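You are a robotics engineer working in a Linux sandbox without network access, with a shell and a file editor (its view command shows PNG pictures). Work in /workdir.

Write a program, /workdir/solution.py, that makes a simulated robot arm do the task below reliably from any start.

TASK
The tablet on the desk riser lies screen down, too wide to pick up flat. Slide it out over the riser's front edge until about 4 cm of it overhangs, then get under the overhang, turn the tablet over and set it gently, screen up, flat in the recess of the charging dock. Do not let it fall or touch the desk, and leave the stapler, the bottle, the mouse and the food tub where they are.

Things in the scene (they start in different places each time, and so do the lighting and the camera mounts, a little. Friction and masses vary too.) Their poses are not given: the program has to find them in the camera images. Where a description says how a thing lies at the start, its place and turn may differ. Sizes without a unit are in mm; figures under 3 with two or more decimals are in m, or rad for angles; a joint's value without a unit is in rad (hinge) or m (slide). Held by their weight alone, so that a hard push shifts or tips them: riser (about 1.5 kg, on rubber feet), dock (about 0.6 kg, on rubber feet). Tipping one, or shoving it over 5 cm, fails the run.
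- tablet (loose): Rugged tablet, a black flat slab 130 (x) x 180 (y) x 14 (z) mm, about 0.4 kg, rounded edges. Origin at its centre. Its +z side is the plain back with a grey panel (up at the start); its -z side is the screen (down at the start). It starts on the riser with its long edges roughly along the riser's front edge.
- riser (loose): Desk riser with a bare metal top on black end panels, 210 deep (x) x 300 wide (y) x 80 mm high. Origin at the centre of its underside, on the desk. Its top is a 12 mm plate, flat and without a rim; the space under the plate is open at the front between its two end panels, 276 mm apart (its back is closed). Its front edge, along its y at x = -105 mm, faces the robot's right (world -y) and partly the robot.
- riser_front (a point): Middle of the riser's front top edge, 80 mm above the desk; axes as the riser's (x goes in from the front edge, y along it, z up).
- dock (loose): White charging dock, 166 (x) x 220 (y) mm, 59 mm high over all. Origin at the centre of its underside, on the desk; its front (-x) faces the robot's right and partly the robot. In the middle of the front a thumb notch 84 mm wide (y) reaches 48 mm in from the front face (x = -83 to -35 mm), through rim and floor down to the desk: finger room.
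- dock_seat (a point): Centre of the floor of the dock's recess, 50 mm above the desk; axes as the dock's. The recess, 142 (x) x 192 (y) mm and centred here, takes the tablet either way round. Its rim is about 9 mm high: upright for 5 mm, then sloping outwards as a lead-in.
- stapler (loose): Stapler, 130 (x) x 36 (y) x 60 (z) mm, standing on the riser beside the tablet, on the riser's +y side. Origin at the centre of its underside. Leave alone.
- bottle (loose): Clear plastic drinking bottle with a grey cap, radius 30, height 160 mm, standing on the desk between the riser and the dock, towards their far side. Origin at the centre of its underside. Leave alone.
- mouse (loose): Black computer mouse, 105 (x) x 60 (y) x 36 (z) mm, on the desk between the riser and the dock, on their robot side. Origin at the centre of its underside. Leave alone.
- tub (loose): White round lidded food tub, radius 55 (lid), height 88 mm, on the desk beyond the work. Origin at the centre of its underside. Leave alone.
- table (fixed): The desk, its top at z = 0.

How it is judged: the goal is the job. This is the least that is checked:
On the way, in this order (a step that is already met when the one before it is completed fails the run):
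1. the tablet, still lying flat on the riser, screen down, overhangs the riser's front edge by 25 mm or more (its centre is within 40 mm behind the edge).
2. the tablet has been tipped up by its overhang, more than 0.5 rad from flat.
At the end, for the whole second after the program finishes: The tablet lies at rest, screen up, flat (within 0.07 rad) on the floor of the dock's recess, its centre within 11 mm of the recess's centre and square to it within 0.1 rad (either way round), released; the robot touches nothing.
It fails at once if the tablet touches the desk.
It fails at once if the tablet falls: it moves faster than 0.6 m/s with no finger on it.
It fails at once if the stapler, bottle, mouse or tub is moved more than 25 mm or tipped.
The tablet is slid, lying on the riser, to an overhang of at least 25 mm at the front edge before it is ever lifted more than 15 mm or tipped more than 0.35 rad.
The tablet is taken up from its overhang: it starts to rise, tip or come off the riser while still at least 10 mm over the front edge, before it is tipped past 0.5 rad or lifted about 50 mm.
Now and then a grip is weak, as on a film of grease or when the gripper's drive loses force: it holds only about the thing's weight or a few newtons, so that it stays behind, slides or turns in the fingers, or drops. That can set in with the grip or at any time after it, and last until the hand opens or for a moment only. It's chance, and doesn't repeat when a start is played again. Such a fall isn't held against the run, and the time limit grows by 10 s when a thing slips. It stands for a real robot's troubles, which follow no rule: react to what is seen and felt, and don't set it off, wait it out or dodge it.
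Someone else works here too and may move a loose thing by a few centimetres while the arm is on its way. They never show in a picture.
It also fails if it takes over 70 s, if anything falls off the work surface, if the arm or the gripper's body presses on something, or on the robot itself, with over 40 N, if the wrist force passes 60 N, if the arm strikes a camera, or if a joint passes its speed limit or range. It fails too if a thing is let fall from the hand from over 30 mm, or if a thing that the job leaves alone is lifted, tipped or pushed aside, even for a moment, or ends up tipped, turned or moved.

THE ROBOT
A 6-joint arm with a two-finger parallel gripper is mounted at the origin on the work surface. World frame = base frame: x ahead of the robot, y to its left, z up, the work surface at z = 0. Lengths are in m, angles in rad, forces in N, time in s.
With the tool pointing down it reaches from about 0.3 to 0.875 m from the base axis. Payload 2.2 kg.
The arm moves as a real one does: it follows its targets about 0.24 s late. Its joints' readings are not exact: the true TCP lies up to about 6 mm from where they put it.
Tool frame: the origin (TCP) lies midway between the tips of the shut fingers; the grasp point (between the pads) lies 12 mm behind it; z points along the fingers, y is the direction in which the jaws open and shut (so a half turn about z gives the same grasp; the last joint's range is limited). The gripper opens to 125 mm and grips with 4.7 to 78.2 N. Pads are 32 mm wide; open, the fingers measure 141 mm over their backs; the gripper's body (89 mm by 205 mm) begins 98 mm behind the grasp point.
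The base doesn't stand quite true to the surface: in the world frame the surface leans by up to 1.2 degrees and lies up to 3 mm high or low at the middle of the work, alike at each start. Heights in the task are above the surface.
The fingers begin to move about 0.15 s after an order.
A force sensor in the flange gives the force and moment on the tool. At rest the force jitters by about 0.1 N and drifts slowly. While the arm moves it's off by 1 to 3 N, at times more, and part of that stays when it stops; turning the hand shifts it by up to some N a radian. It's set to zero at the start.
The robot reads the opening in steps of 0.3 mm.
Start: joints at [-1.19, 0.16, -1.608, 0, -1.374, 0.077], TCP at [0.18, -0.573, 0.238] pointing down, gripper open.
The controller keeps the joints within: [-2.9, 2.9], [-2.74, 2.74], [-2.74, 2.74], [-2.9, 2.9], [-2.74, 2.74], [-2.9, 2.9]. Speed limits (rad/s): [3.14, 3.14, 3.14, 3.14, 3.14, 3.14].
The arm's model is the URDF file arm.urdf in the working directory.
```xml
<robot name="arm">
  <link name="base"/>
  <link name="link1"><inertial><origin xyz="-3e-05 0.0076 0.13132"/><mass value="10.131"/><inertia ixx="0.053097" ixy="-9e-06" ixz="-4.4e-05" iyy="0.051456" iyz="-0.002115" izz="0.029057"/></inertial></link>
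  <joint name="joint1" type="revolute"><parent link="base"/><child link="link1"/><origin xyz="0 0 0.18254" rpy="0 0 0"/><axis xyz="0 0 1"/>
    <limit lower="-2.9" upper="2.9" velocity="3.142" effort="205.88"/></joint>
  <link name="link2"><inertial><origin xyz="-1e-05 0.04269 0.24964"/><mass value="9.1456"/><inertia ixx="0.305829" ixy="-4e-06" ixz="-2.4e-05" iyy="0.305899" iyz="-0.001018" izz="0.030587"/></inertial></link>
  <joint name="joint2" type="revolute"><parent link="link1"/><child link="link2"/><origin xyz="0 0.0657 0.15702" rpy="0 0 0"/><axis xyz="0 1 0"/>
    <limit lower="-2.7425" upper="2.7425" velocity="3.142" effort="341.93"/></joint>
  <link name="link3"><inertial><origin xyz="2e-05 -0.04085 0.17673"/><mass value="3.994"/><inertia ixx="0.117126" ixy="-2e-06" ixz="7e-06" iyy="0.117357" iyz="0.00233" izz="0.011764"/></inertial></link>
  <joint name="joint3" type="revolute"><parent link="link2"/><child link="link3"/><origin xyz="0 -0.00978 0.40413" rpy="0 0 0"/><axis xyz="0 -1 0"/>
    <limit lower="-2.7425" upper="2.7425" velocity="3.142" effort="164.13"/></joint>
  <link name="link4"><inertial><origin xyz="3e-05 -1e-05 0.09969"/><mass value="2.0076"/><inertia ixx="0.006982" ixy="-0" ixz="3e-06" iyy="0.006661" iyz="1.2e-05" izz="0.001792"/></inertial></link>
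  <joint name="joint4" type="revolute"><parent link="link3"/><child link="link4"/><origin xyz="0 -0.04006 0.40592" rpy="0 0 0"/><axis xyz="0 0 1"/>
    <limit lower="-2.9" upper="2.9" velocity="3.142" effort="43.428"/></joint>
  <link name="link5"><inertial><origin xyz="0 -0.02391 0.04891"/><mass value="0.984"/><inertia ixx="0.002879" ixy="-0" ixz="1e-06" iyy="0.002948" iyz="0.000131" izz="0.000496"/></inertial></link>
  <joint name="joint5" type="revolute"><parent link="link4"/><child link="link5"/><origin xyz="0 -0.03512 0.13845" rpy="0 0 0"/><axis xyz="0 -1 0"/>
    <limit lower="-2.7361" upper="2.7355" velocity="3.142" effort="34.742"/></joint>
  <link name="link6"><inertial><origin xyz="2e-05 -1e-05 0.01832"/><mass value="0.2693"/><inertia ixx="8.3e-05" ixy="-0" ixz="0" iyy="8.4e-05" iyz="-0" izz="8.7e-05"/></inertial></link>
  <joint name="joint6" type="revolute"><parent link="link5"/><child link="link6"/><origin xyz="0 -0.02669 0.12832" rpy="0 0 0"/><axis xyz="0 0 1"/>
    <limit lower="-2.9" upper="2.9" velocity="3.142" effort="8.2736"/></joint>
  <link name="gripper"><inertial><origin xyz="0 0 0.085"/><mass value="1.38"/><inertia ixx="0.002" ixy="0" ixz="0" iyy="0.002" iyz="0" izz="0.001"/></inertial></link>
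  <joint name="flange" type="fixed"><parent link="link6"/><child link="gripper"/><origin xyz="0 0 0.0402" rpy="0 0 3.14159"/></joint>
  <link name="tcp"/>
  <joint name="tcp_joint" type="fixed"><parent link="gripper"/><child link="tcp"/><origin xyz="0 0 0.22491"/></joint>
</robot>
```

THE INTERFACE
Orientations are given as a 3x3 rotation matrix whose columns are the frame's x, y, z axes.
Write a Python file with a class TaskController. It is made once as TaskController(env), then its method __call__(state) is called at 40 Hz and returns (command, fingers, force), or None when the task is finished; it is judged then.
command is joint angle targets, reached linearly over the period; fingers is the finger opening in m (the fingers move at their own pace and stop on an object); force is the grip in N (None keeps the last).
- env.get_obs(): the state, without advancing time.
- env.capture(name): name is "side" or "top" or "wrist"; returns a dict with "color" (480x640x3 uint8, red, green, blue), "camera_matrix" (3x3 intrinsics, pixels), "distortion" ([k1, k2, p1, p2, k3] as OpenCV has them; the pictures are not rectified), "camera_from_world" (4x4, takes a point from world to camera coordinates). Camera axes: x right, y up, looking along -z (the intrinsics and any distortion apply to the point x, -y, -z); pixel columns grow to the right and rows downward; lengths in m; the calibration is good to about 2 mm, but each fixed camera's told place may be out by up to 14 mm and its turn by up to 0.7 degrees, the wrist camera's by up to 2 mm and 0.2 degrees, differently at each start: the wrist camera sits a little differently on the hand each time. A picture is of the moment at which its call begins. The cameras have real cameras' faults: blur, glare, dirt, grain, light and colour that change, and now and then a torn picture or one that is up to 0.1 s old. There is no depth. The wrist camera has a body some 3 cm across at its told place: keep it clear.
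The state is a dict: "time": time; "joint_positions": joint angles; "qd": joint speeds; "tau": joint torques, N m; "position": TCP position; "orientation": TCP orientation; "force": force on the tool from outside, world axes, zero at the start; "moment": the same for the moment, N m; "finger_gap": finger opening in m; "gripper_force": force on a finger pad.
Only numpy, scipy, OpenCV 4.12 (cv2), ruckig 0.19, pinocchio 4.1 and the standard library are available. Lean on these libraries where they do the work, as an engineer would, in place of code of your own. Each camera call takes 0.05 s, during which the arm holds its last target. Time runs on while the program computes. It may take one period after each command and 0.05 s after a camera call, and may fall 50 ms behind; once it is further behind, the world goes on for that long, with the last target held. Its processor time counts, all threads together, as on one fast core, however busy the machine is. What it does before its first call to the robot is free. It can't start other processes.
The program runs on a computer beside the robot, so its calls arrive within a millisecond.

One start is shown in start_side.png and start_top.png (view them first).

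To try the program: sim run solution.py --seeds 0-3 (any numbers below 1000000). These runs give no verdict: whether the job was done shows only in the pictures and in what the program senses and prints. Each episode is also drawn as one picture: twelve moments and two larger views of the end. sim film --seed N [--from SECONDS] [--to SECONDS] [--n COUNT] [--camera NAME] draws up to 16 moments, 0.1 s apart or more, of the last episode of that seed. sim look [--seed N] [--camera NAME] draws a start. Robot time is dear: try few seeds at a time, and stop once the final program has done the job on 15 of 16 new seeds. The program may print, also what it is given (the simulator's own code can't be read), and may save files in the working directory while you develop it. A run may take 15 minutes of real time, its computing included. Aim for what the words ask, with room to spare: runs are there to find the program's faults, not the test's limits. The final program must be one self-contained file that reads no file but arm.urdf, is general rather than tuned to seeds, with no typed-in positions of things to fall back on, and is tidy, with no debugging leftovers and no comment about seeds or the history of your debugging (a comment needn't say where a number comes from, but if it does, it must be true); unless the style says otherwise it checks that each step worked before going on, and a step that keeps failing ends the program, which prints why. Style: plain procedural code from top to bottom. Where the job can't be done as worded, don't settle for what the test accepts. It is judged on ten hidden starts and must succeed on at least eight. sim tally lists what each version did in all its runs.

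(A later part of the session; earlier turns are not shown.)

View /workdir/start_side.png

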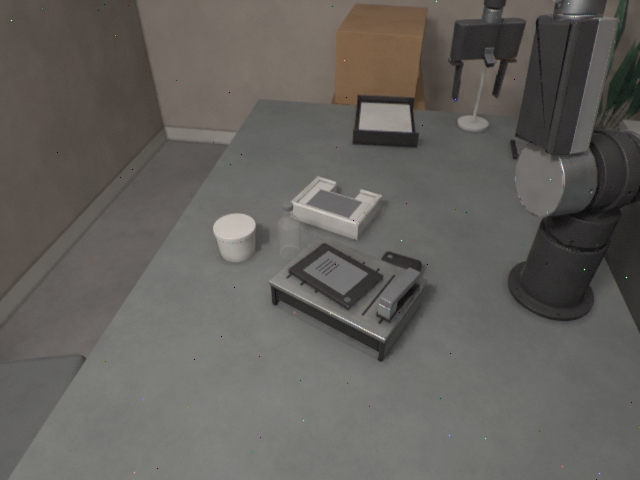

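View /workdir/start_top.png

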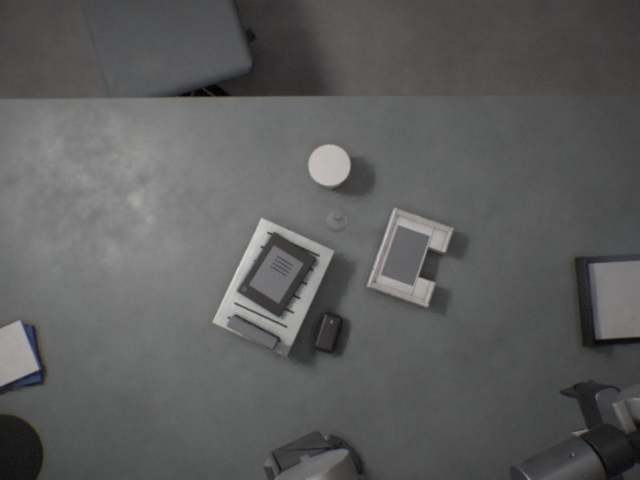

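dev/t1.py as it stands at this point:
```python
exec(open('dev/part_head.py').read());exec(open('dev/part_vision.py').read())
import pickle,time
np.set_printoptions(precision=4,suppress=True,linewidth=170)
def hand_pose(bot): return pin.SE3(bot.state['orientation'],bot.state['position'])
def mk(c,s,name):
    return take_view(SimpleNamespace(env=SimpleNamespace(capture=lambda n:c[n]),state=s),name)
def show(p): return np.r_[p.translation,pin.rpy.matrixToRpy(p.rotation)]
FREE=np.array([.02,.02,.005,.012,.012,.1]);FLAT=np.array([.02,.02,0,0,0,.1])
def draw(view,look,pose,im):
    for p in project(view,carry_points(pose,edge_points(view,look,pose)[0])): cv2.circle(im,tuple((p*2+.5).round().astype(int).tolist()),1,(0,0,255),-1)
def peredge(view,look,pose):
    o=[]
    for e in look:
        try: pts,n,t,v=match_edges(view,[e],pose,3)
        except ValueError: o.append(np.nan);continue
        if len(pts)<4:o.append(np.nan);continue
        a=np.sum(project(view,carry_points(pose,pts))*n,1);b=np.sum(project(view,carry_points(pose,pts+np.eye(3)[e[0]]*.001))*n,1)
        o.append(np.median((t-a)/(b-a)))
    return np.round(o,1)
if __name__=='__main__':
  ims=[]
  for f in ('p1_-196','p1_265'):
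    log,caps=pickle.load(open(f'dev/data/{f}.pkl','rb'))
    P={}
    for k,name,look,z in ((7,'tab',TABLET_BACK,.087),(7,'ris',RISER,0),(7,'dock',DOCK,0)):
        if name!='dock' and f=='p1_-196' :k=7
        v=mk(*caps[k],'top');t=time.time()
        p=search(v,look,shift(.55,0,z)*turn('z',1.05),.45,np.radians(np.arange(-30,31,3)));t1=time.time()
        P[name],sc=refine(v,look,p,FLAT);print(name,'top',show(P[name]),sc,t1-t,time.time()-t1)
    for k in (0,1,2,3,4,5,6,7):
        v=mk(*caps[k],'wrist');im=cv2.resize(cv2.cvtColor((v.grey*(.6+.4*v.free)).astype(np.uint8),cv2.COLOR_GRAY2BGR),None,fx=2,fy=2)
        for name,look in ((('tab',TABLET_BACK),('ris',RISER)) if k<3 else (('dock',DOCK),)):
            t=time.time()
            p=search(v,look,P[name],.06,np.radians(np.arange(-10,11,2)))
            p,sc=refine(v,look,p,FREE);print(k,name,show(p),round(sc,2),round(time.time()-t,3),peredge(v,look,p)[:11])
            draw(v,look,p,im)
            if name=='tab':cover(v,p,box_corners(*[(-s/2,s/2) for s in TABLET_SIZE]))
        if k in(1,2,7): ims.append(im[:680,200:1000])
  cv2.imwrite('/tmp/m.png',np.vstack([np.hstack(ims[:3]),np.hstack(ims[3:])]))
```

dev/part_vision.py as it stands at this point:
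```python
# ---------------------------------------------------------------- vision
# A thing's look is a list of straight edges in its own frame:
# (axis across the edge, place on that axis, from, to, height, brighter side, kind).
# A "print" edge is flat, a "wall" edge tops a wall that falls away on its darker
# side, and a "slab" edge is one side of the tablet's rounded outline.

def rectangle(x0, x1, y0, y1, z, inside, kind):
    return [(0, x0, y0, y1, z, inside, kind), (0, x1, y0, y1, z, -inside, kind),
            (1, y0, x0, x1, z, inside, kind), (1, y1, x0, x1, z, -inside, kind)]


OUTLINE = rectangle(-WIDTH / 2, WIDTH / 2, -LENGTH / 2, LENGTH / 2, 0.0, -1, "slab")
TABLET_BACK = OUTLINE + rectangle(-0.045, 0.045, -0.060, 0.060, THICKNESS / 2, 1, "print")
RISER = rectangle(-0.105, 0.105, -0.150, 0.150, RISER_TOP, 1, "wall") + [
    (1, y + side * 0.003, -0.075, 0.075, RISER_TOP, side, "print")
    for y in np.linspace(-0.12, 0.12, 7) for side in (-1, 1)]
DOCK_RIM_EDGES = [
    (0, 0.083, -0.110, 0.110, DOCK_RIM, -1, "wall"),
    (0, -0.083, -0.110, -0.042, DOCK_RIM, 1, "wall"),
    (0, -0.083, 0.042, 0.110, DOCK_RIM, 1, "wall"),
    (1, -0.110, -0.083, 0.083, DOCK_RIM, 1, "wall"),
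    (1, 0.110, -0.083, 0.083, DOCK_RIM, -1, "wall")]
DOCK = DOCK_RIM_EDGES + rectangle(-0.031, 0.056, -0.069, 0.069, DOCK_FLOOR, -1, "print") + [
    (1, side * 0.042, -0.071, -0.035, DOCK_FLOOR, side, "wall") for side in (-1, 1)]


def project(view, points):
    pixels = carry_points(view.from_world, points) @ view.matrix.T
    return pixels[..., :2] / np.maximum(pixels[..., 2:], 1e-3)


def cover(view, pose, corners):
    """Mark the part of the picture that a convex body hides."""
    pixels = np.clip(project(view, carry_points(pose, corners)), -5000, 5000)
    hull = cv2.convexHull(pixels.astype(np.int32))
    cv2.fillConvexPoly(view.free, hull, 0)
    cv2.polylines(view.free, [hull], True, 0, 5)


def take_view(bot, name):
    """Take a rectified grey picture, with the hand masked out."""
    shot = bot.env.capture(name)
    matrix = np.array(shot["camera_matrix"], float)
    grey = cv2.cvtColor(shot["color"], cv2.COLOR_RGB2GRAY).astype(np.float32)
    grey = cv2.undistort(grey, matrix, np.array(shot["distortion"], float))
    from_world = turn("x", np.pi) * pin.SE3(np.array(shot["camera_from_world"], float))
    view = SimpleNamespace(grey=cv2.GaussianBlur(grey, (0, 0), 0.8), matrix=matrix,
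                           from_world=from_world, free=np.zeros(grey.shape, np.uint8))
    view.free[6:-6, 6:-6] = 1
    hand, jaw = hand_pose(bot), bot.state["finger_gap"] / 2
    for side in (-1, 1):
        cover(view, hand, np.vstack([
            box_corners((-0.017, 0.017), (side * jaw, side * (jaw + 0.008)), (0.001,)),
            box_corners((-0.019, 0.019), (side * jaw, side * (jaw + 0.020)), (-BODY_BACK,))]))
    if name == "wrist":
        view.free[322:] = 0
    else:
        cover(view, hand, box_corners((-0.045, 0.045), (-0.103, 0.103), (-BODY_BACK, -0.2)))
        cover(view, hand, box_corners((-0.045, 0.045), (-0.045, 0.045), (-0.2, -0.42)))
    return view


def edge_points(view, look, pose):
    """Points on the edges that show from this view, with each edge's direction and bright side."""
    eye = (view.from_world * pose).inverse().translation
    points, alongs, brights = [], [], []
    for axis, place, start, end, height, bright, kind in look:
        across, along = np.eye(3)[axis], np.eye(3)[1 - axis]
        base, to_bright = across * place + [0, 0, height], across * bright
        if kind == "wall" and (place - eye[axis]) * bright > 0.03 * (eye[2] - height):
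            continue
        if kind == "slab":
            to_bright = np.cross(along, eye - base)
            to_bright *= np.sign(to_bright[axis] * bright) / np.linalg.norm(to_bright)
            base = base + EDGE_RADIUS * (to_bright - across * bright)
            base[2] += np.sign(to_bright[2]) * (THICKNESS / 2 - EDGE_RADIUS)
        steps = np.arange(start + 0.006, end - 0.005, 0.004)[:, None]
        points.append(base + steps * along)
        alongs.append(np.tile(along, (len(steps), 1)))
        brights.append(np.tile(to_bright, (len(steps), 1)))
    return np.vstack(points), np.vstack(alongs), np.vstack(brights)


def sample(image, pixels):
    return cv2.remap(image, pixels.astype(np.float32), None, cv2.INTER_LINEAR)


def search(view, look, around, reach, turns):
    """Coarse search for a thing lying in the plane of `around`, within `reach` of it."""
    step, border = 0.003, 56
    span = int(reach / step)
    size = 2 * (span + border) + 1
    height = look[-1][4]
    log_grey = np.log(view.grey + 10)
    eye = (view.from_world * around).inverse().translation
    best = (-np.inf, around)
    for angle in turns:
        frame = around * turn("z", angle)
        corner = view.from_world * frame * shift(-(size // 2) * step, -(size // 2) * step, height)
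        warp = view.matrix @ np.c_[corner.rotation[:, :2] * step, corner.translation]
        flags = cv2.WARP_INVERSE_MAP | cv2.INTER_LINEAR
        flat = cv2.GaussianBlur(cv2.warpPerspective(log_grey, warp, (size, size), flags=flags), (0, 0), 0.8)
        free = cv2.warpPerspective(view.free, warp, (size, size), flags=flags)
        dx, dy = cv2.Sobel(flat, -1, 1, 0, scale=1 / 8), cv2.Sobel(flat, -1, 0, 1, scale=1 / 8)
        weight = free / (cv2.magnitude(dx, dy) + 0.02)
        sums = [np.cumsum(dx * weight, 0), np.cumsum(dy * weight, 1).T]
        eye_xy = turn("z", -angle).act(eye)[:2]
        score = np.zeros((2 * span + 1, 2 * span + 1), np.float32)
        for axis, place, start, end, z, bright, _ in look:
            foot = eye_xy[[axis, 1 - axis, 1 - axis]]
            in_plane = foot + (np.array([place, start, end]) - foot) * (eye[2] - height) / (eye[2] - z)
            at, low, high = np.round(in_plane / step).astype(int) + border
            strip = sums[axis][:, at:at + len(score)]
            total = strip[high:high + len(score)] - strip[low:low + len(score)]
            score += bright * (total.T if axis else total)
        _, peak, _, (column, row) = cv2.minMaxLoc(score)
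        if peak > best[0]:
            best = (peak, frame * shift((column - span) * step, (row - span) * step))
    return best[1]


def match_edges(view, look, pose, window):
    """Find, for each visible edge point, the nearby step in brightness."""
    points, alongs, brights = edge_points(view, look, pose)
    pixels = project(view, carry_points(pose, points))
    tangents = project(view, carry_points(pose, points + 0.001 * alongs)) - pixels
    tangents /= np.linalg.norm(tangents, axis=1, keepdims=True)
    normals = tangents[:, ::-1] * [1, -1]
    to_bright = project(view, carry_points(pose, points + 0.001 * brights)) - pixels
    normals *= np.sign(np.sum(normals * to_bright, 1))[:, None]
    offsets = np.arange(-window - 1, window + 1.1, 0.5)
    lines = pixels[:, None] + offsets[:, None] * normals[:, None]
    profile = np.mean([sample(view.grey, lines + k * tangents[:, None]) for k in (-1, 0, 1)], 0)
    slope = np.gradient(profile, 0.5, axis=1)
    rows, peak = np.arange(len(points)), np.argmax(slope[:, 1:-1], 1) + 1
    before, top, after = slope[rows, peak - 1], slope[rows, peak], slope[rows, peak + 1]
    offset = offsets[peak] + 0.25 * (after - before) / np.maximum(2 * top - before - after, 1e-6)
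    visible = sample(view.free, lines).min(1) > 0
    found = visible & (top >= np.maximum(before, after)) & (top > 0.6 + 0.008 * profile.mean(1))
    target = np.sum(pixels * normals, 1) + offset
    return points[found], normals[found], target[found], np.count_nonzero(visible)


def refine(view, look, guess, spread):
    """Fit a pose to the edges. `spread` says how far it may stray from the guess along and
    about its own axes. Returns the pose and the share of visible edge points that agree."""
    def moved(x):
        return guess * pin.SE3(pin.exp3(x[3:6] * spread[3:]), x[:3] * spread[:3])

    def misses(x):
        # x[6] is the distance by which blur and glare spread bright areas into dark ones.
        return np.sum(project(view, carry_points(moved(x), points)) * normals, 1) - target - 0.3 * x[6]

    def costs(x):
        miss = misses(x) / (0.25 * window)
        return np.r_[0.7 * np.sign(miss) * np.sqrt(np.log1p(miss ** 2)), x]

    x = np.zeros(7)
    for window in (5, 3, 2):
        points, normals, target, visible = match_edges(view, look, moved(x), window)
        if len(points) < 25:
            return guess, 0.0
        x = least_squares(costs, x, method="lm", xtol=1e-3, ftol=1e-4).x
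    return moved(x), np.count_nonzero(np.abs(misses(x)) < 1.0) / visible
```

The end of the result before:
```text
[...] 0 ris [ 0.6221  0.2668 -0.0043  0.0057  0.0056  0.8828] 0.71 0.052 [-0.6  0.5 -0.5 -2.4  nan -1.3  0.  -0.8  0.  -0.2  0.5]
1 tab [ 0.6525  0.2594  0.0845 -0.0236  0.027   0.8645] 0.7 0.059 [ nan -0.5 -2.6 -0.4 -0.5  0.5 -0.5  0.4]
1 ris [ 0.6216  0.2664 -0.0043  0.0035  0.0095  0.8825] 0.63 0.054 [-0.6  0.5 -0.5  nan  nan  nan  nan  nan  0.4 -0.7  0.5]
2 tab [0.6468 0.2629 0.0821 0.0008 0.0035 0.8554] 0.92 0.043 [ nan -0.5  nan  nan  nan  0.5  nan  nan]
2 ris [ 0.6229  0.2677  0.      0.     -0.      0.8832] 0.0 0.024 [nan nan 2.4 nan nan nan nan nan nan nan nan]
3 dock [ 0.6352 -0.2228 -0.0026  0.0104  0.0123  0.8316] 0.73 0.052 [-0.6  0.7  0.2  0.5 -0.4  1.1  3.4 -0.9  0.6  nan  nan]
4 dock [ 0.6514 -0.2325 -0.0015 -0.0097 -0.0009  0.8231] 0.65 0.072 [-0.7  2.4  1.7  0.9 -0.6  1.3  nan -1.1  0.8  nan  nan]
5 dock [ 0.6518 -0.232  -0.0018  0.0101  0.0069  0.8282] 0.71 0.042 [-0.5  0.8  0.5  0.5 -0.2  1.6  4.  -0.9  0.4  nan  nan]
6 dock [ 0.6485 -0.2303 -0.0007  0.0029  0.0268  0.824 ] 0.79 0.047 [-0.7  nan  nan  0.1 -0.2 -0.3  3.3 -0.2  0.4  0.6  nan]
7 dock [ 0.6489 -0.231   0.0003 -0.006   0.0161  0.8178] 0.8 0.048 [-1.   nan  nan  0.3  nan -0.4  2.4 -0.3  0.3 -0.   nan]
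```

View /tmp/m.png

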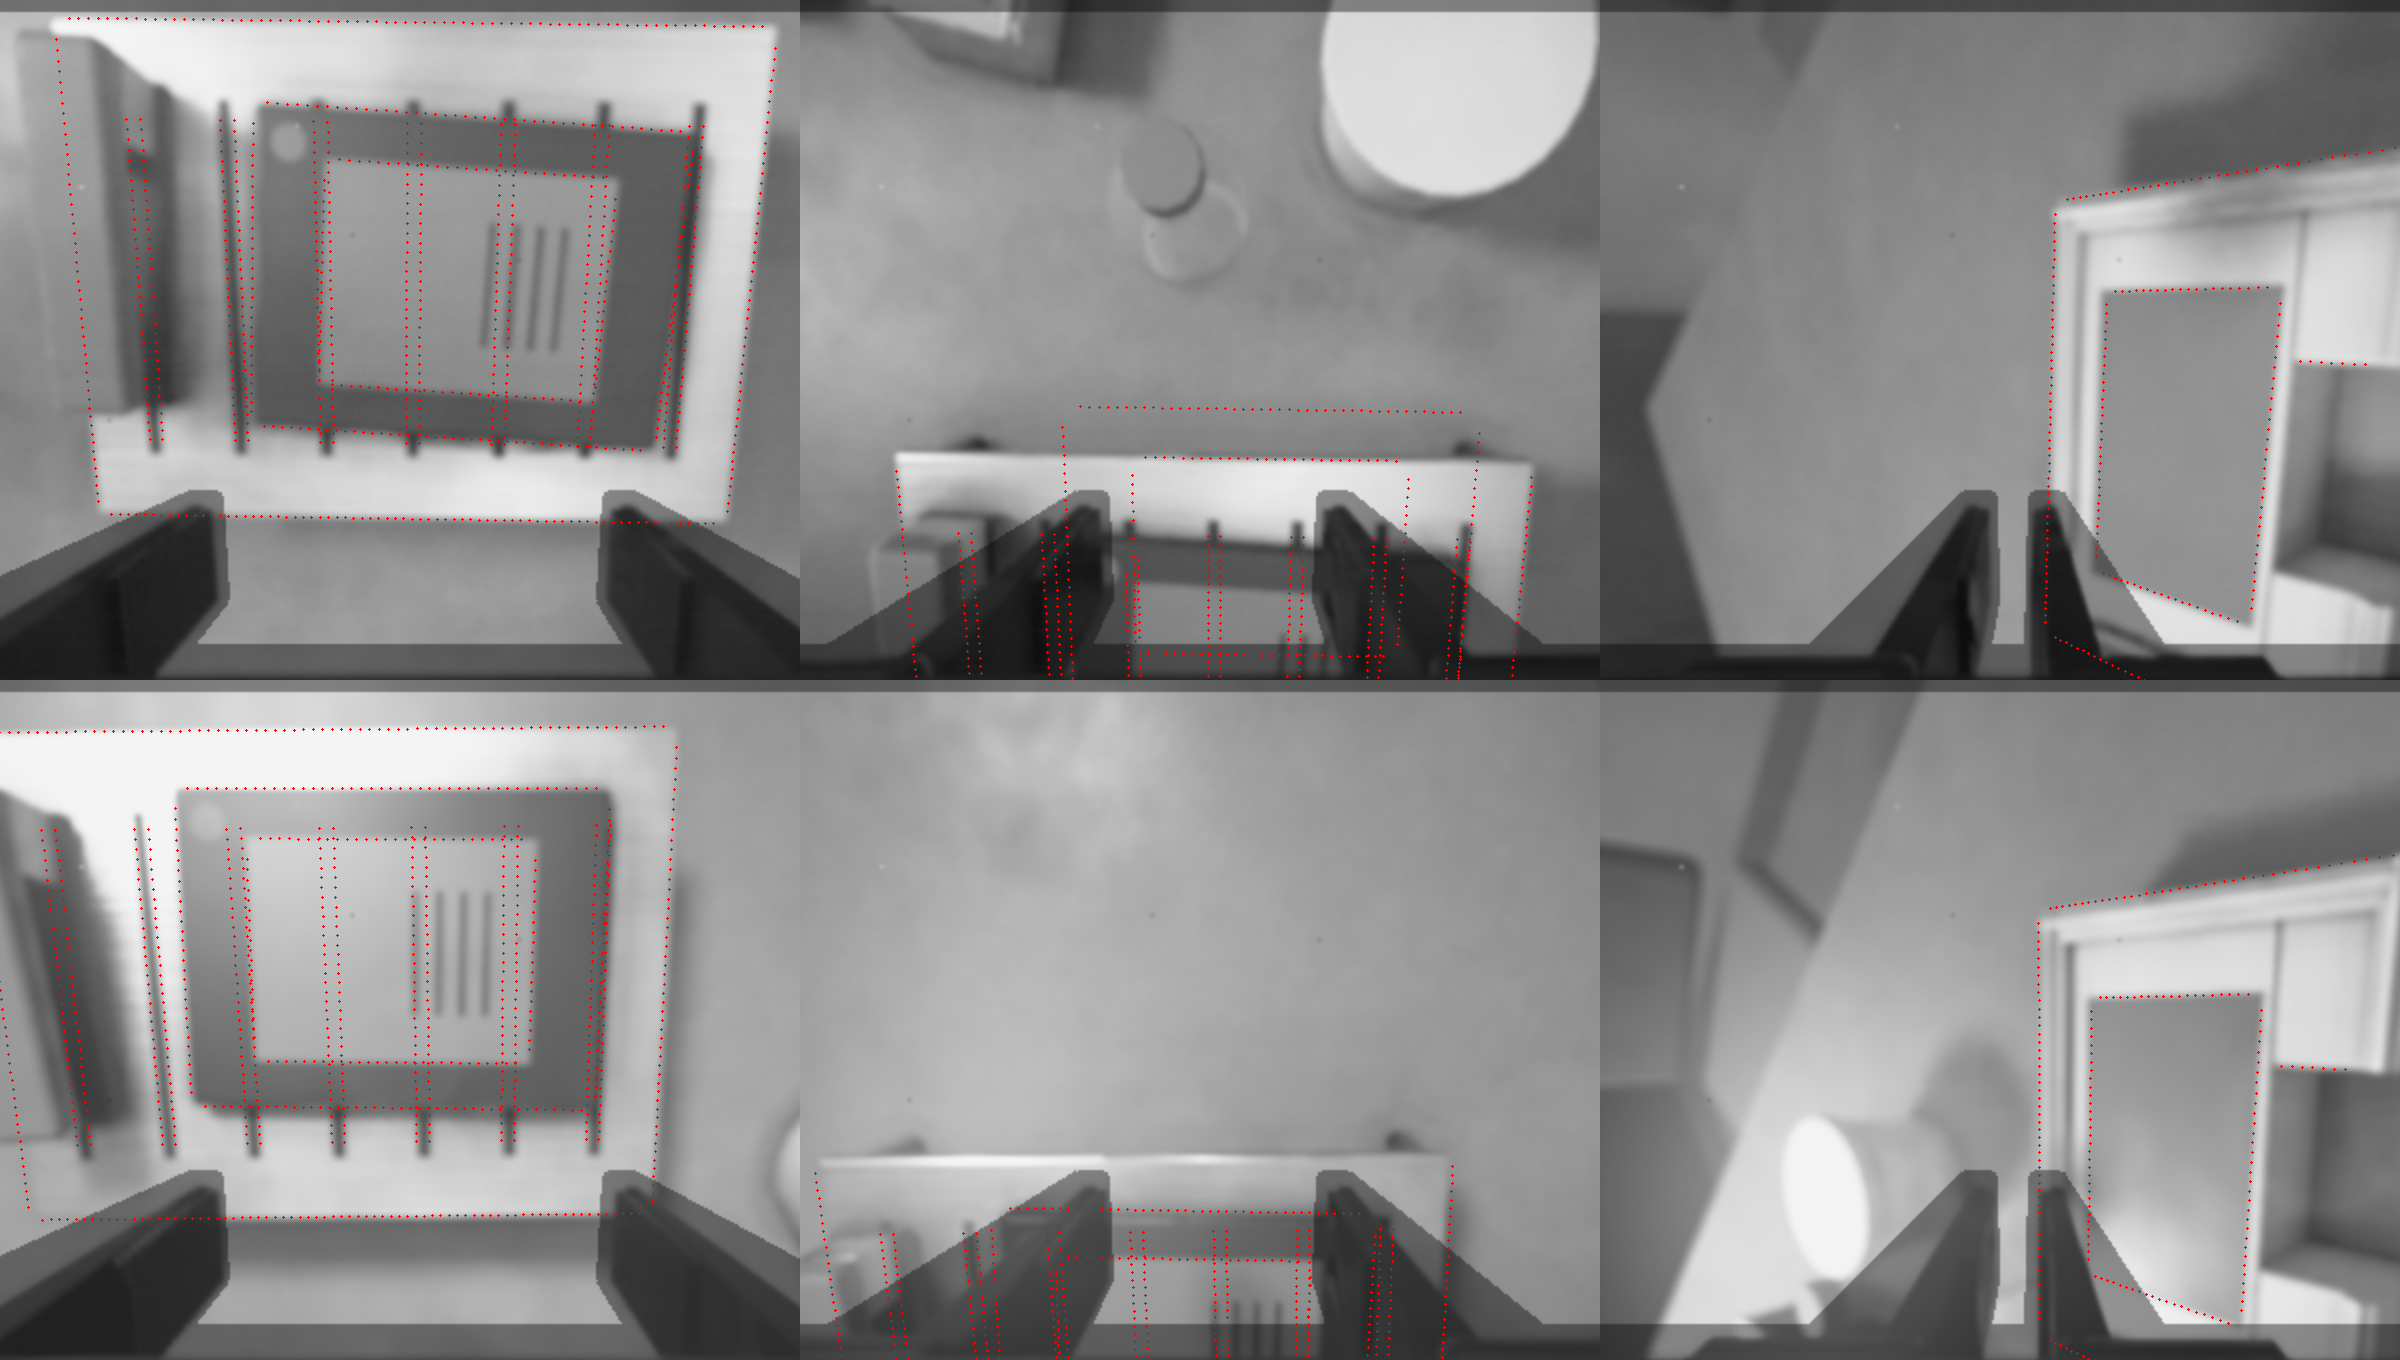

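```bash
cd /workdir; cat > dev/t2.py <<'E'
exec(open('dev/t1.py').read().split("if __name__")[0])
def orth(v,pose,z,w,h,res=.00025):
    c=v.from_world*pose*shift(-w/2*res,-h/2*res,z)
    im=cv2.warpPerspective(v.grey,v.matrix@np.c_[c.rotation[:,:2]*res,c.translation],(w,h),flags=cv2.WARP_INVERSE_MAP|cv2.INTER_CUBIC)
    return im
D2=DOCK_RIM_EDGES+DOCK[-2:]+[(0,-.035,-.04,.04,.05,1,'wall')]
ims=[]
from scipy.signal import find_peaks
def pk(p,n):
    g=np.gradient(cv2.GaussianBlur(p[None],(0,0),1)[0]);i,_=find_peaks(abs(g),height=.5)
    return [(float((k-n/2)*.25),round(float(g[k]),1)) for k in i]
for f,p0 in (('p1_-196',shift(.5685,.2145,-.004)*turn('z',1.006)),('p1_265',shift(.6514,-.2325,-.0015)*turn('z',.825))):
    log,caps=pickle.load(open(f'dev/data/{f}.pkl','rb'))
    for k in (4,5):
        v=mk(*caps[k],'wrist');p,sc=refine(v,D2,p0,FREE*[1,1,1,.3,.3,1]);print(show(p),sc,peredge(v,D2,p))
        im=orth(v,p,.05,800,1000)
        print(' x',pk(im[400:600].mean(0),800));print(' y',pk(im[:,380:520].mean(1),1000));print(' y notch',pk(im[:,150:230].mean(1),1000))
        if k==4: ims.append(im)
for f,p0 in (('p1_-196',shift(.6098,-.213,-.0024)*turn('z',1.226)),('p1_265',shift(.6216,.2664,-.0043)*turn('z',.8825))):
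    log,caps=pickle.load(open(f'dev/data/{f}.pkl','rb'))
    v=mk(*caps[1],'wrist');p,sc=refine(v,RISER[:4],p0,FREE*[1,1,1,.3,.3,1]);print(show(p),sc)
    im=orth(v,p,.08,1000,1400);print(' y',pk(im[:,210:240].mean(1),1400));print(' x',pk(im[1012:1028].mean(0),1000))
cv2.imwrite('/tmp/m.png',np.hstack(ims).astype(np.uint8))
E
python3 dev/t2.py
```

View /tmp/m.png

```text
[ 0.569   0.2136 -0.0067  0.0005  0.0007  1.0055] 0.8625 [ 0.4 -1.3 -0.6  0.4  0.3  nan  nan -0.7]
 x [(-70.75, -0.7), (-69.75, -0.7), (-69.0, -0.7), (-35.5, 6.4), (-30.25, -5.3), (60.75, 5.4), (70.25, -2.1), (74.0, 1.8), (76.5, -0.8), (79.5, 0.9), (85.75, -4.3)]
 y [(-113.5, 4.5), (-112.5, 4.5), (-111.5, 4.7), (-105.75, -1.2), (-99.0, -1.9), (-94.75, 1.5), (-71.5, -5.6), (70.5, 5.0), (93.75, -6.5), (98.25, 6.5), (103.5, -5.3), (108.25, 5.9), (113.5, -5.4)]
 y notch [(-114.25, 3.5), (-106.75, -0.8), (-99.5, -2.0), (-95.75, 1.6), (-42.25, -2.6), (-36.0, -2.4), (-31.25, 1.1), (-24.25, 0.8), (2.75, -1.5), (37.0, 2.3), (37.75, 2.5), (38.5, 2.4), (42.25, 5.5), (43.0, 6.0), (94.0, -5.9), (98.5, 5.9), (103.75, -5.1), (108.0, 5.6), (113.75, -4.7)]
[ 0.5686  0.2148 -0.0108 -0.0001  0.      1.0059] 0.9664804469273743 [ 0.9 -1.4 -1.1 -0.2  0.5  nan  nan -1. ]
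 x [(-78.0, -0.6), (-77.0, -0.7), (-75.5, -0.6), (-74.25, -0.6), (-35.75, 5.8), (-29.75, -4.7), (61.0, 4.4), (70.0, -1.7), (74.5, 1.2), (86.25, -3.6)]
 y [(-115.0, 4.1), (-112.75, 4.7), (-106.25, -0.9), (-100.25, -1.2), (-95.75, 1.1), (-72.5, -4.8), (69.0, 4.5), (70.0, 4.3), (92.5, -4.8), (93.5, -5.1), (97.25, 5.2), (102.25, -4.4), (107.0, 5.1), (113.0, -4.6)]
 y notch [(-113.75, 4.5), (-112.5, 4.6), (-106.25, -0.8), (-99.75, -1.0), (-95.75, 1.1), (-39.0, -4.3), (-34.0, 0.9), (-0.75, -1.1), (0.5, -1.5), (1.75, -1.6), (3.0, -1.4), (5.5, -0.6), (36.25, 1.7), (37.5, 2.4), (38.75, 3.1), (40.0, 4.3), (41.25, 5.6), (42.5, 5.5), (43.75, 3.7), (92.25, -4.6), (93.5, -4.8), (97.25, 5.1), (102.5, -3.5), (106.25, 3.9), (107.25, 3.4), (112.75, -4.3)]
[ 0.6512 -0.2325 -0.0035 -0.0036 -0.0005  0.8244] 0.8271604938271605 [ 0.   0.2  1.3 -0.   0.   nan  nan -0.1]
 x [(-35.25, 7.0), (-30.0, -5.2), (-29.5, -5.2), (60.75, 4.2), (68.25, -3.8), (72.75, 4.5), (76.5, -3.9), (80.75, 6.5), (85.75, -5.5)]
 y [(-124.25, -0.7), (-113.75, 4.4), (-110.0, 3.1), (-105.5, -0.9), (-98.5, -2.1), (-95.25, 1.5), (-93.75, 1.6), (-70.5, -6.2), (70.25, 4.4), (94.5, -4.2), (98.25, 4.6), (103.5, -2.1), (107.5, 1.7), (113.75, -4.3)]
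 y notch [(-113.25, 4.5), (-98.25, -1.9), (-94.75, 1.3), (-41.25, -4.8), (-38.75, -3.0), (-37.75, -2.9), (-32.25, 0.6), (-31.75, 0.6), (36.75, 1.6), (42.0, 4.0), (94.5, -3.2), (98.0, 3.3), (103.25, -1.5), (107.75, 1.4), (113.75, -3.7)]
[ 0.652  -0.232  -0.0035  0.0002  0.      0.8267] 0.9385474860335196 [ 0.1  0.9  0.3 -0.1  0.1  nan  nan -0.2]
 x [(-71.25, -0.5), (-35.5, 5.8), (-34.5, 5.0), (-29.5, -4.1), (59.75, 3.3), (60.75, 3.2), (66.5, -2.1), (67.5, -2.3), (68.5, -2.1), (72.75, 1.9), (76.25, -2.0), (79.5, 3.8), (80.25, 4.0), (84.75, -4.2), (85.75, -4.1)]
 y [(-113.25, 4.1), (-112.5, 4.2), (-98.0, -1.5), (-94.25, 1.3), (-70.5, -5.0), (69.25, 3.2), (93.5, -2.4), (97.75, 2.4), (102.0, -1.1), (106.5, 1.2), (112.5, -2.9)]
 y notch [(-112.5, 3.9), (-111.5, 3.7), (-97.75, -1.3), (-93.75, 1.2), (-42.25, -3.7), (-41.25, -5.0), (-40.0, -4.6), (-38.75, -3.7), (-37.75, -2.7), (-33.75, 0.6), (-32.75, 0.6), (37.5, 1.8), (38.75, 2.1), (40.0, 2.7), (41.25, 3.5), (42.25, 3.4), (93.5, -1.8), (97.5, 1.9), (102.25, -1.1), (106.5, 1.2), (112.5, -2.8)]
[ 0.6099 -0.213  -0.0025 -0.0041  0.0026  1.2258] 0.7954545454545454
 y [(-150.0, 4.1), (-149.25, 4.1), (-123.0, -7.4), (-118.5, 4.7), (-112.75, -2.7), (-112.0, -2.7), (-83.0, -2.4), (-82.0, -2.4), (-78.25, 2.5), (-77.25, 2.6), (-66.0, -0.7), (-65.25, -0.7), (-55.75, 0.8), (-54.75, 0.9), (-54.0, 0.8), (-52.0, 0.6), (-51.0, 0.6), (-50.25, 0.7), (-49.25, 0.6), (-48.5, 0.6), (-42.5, -4.8), (-41.75, -5.0), (-38.0, 3.8), (-37.0, 4.0), (-36.25, 3.5), (-2.25, -4.2), (-1.5, -4.6), (2.25, 4.9), (3.25, 5.0), (4.0, 4.3), (38.0, -5.7), (38.75, -6.1), (42.5, 5.3), (43.25, 5.3), (44.25, 4.7), (79.0, -6.3), (82.75, 5.9), (83.5, 5.8), (119.25, -7.2), (123.0, 6.3), (123.75, 5.9), (150.0, -4.1)]
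 x [(-105.0, 3.2), (-104.25, 3.6), (-103.25, 3.0), (-75.5, -5.3), (-74.75, -5.3), (-68.75, -0.5), (-64.5, -1.1), (-62.5, -0.6), (-61.5, -0.7), (-37.5, 0.6), (-20.5, 0.5), (63.0, 1.3), (65.5, 1.2), (66.0, 1.3), (67.0, 1.2), (67.5, 1.2), (68.5, 1.2), (70.75, 0.8), (74.5, 5.0), (104.5, -4.5), (111.25, 3.6), (112.25, -51.6), (113.25, 3.7)]
[ 0.622   0.2664 -0.0034 -0.0003  0.0025  0.8807] 0.6866359447004609
 y [(-166.25, -0.6), (-165.25, -0.7), (-164.25, -0.7), (-163.5, -0.8), (-162.5, -0.9), (-161.5, -0.9), (-160.5, -1.0), (-159.75, -1.1), (-158.75, -1.1), (-158.0, -1.1), (-157.0, -1.0), (-156.0, -0.8), (-150.25, 4.1), (-149.5, 3.9), (-123.75, -5.7), (-123.0, -6.1), (-119.0, 5.0), (-118.25, 5.3), (-117.5, 4.7), (-83.25, -6.3), (-82.5, -6.3), (-78.5, 5.2), (-77.75, 5.2), (-42.75, -6.0), (-38.0, 6.0), (-37.25, 5.7), (-3.0, -6.4), (-2.25, -6.7), (1.5, 6.1), (2.5, 6.0), (37.5, -6.7), (42.25, 5.8), (43.0, 5.4), (78.0, -6.2), (81.75, 5.0), (88.5, -1.3), (89.5, -1.4), (117.5, -3.6), (121.75, 4.1), (161.0, 0.6), (161.75, 0.6)]
 x [(-107.0, 2.0), (-106.0, 2.2), (-102.25, -0.7), (-97.0, 3.9), (-96.25, 4.4), (-95.25, 3.9), (-76.75, -3.4), (-75.75, -4.2), (-75.0, -4.3), (29.0, 0.8), (34.75, 0.9), (40.0, 0.7), (40.5, 0.7), (53.0, 0.6), (66.5, 0.7), (72.75, 5.5), (105.25, -4.6), (122.5, 4.2), (123.5, -58.8)]
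```

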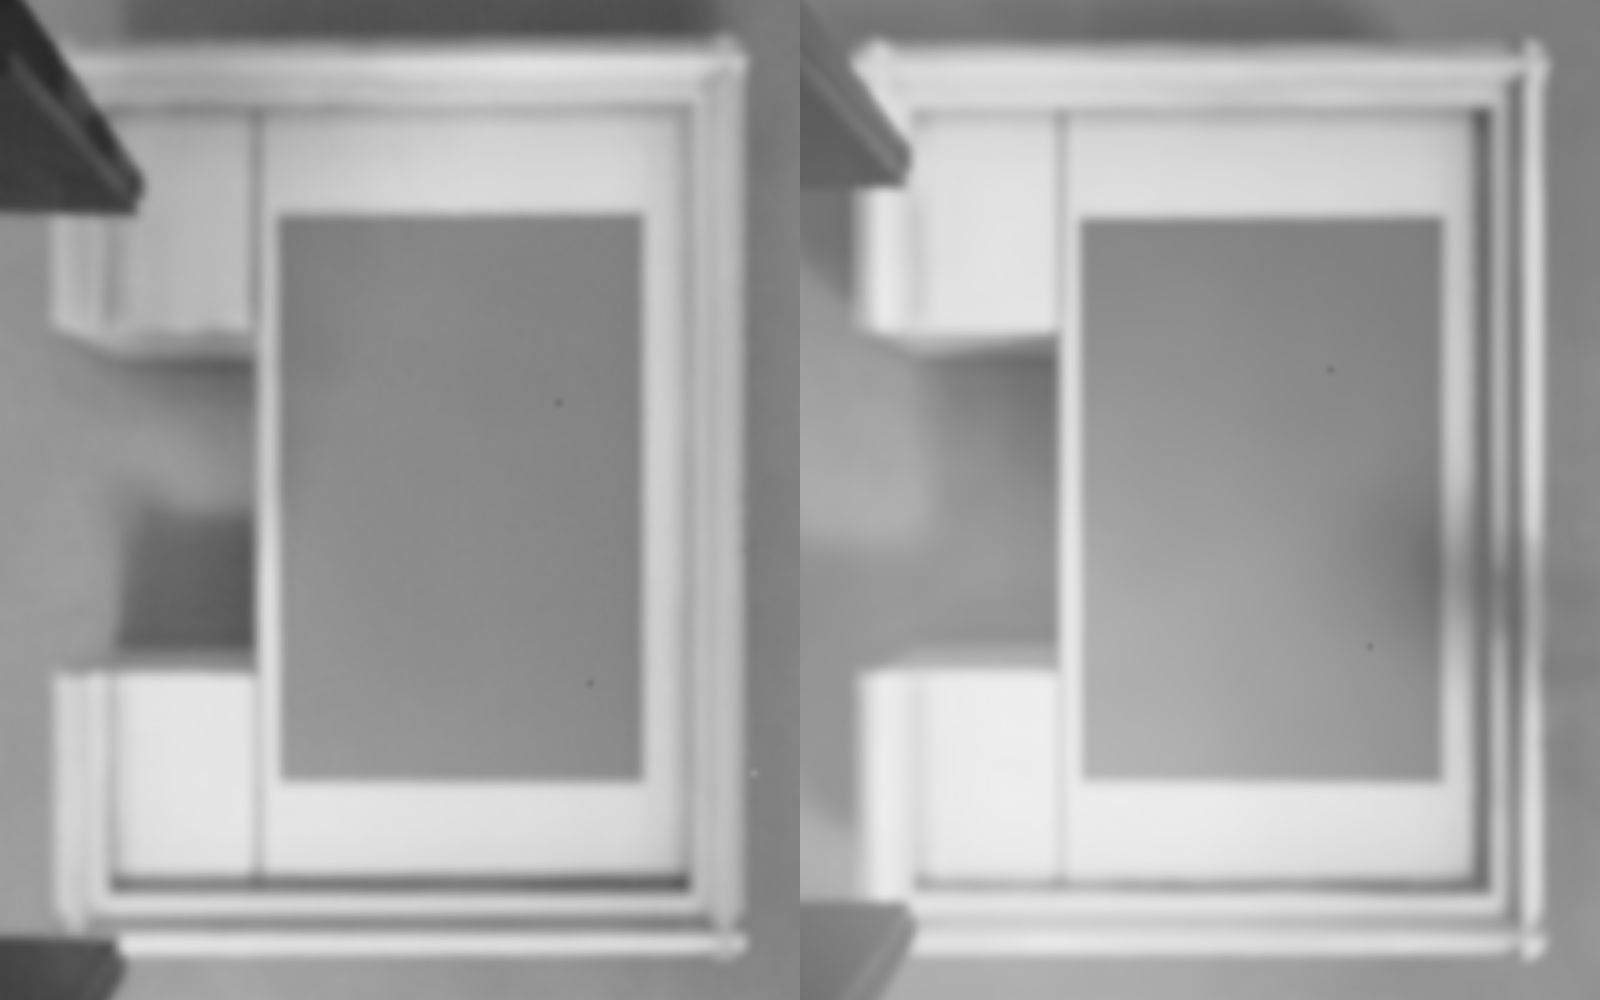

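```bash
cd /workdir; python3 - <<'E'
s=open('dev/part_vision.py').read()
s=s.replace("rectangle(-0.031, 0.056, -0.069, 0.069","rectangle(-0.030, 0.060, -0.070, 0.070").replace("y + side * 0.003","y + side * 0.0022")
open('dev/part_vision.py','w').write(s)
E
python3 dev/t1.py | grep -E "dock|ris"
```

```text
ris top [ 0.594  -0.1956  0.      0.     -0.      1.2298] 0.5897810218978102 0.3101539611816406 0.04445004463195801
dock top [ 0.557   0.2293  0.      0.     -0.      1.0066] 0.9047619047619048 0.2670583724975586 0.025882720947265625
0 ris [ 0.6101 -0.2131 -0.0015 -0.0095  0.0064  1.2276] 0.74 0.049 [ 0.6 -0.6  0.5 -0.7 -0.8  nan  nan  nan  nan  nan  nan]
1 ris [ 0.6097 -0.2131 -0.0014 -0.0095  0.002   1.2258] 0.68 0.056 [ 0.8 -0.7  0.5 -0.6 -0.7  nan  nan  nan  nan  nan  nan]
2 ris [ 0.6075 -0.2132 -0.0027 -0.0002  0.      1.2261] 0.69 0.063 [nan nan  0. -0. nan nan nan nan nan nan nan]
3 dock [ 0.5692  0.2143 -0.0057  0.0022  0.0043  1.0043] 0.87 0.058 [-0.3 -0.4 -0.3  1.9  0.1  0.3  0.3 -0.7 -0.5  nan  nan]
4 dock [ 0.569   0.2134 -0.0046  0.005   0.0062  1.0059] 0.94 0.069 [-0.2 -0.7  0.1  0.9 -0.2 -0.2  0.2 -0.6  0.3  nan  nan]
5 dock [ 0.5685  0.215  -0.0077  0.0093  0.0077  1.0063] 0.84 0.067 [-0.1 -1.4 -0.9  0.8 -0.1 -0.1  0.3 -1.8 -0.7  nan  nan]
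6 dock [ 0.5687  0.2187 -0.0092 -0.0022 -0.0077  1.0027] 0.86 0.074 [-0.4  nan  nan  0.3  0.2 -0.2  0.4 -2.6 -0.9 -1.9  nan]
7 dock [ 0.5693  0.2132 -0.003  -0.0092  0.0186  0.9994] 0.88 0.058 [-0.6  nan  nan  0.   nan -0.2  0.6 -0.1  0.2  0.   nan]
ris top [ 0.6381  0.2676  0.      0.     -0.      0.8828] 0.6184012066365008 0.2333376407623291 0.040547847747802734
dock top [ 0.6617 -0.2345  0.      0.     -0.      0.8214] 1.0 0.2120037078857422 0.03125882148742676
0 ris [ 0.6226  0.2668 -0.0028  0.0035 -0.0039  0.8829] 0.7 0.074 [-0.   0.1  0.1 -2.5 -0.5 -0.1 -0.5  0.4 -0.6  0.6 -0.1]
1 ris [ 0.6221  0.2664 -0.0031  0.0016  0.0005  0.882 ] 0.66 0.074 [-0.1  0.1  0.1  nan  nan  nan -0.5  0.  -0.2  0.2 -0.3]
2 ris [ 0.6212  0.2659  0.      0.     -0.      0.8828] 0.0 0.04 [nan nan 2.3 nan nan nan nan nan nan nan nan]
3 dock [ 0.6354 -0.2228 -0.0043  0.0035  0.0057  0.8284] 0.94 0.065 [ 0.   1.  -0.3 -0.1  0.2  0.2 -0.2 -0.1 -0.1  nan  nan]
4 dock [ 0.6514 -0.2324 -0.0031 -0.0093  0.001   0.8226] 0.9 0.062 [-0.3  2.1  1.2  0.2 -0.  -0.   0.1 -0.5  0.1  nan  nan]
5 dock [ 0.6519 -0.232  -0.0041  0.0073  0.0096  0.8276] 0.96 0.059 [-0.1  0.4 -0.1 -0.1  0.4  0.4  0.  -0.3 -0.2  nan  nan]
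6 dock [ 0.6486 -0.2302 -0.002  -0.0028  0.0092  0.822 ] 0.96 0.061 [ 0.   nan  nan -0.4  0.1  0.1  0.2  0.5 -0.3  0.5  nan]
7 dock [ 0.6485 -0.2306 -0.0013  0.0008  0.0026  0.8236] 0.91 0.059 [ 0.4  nan  nan -0.2  nan  0.2 -0.3  0.3 -0.5  0.3  nan]
```

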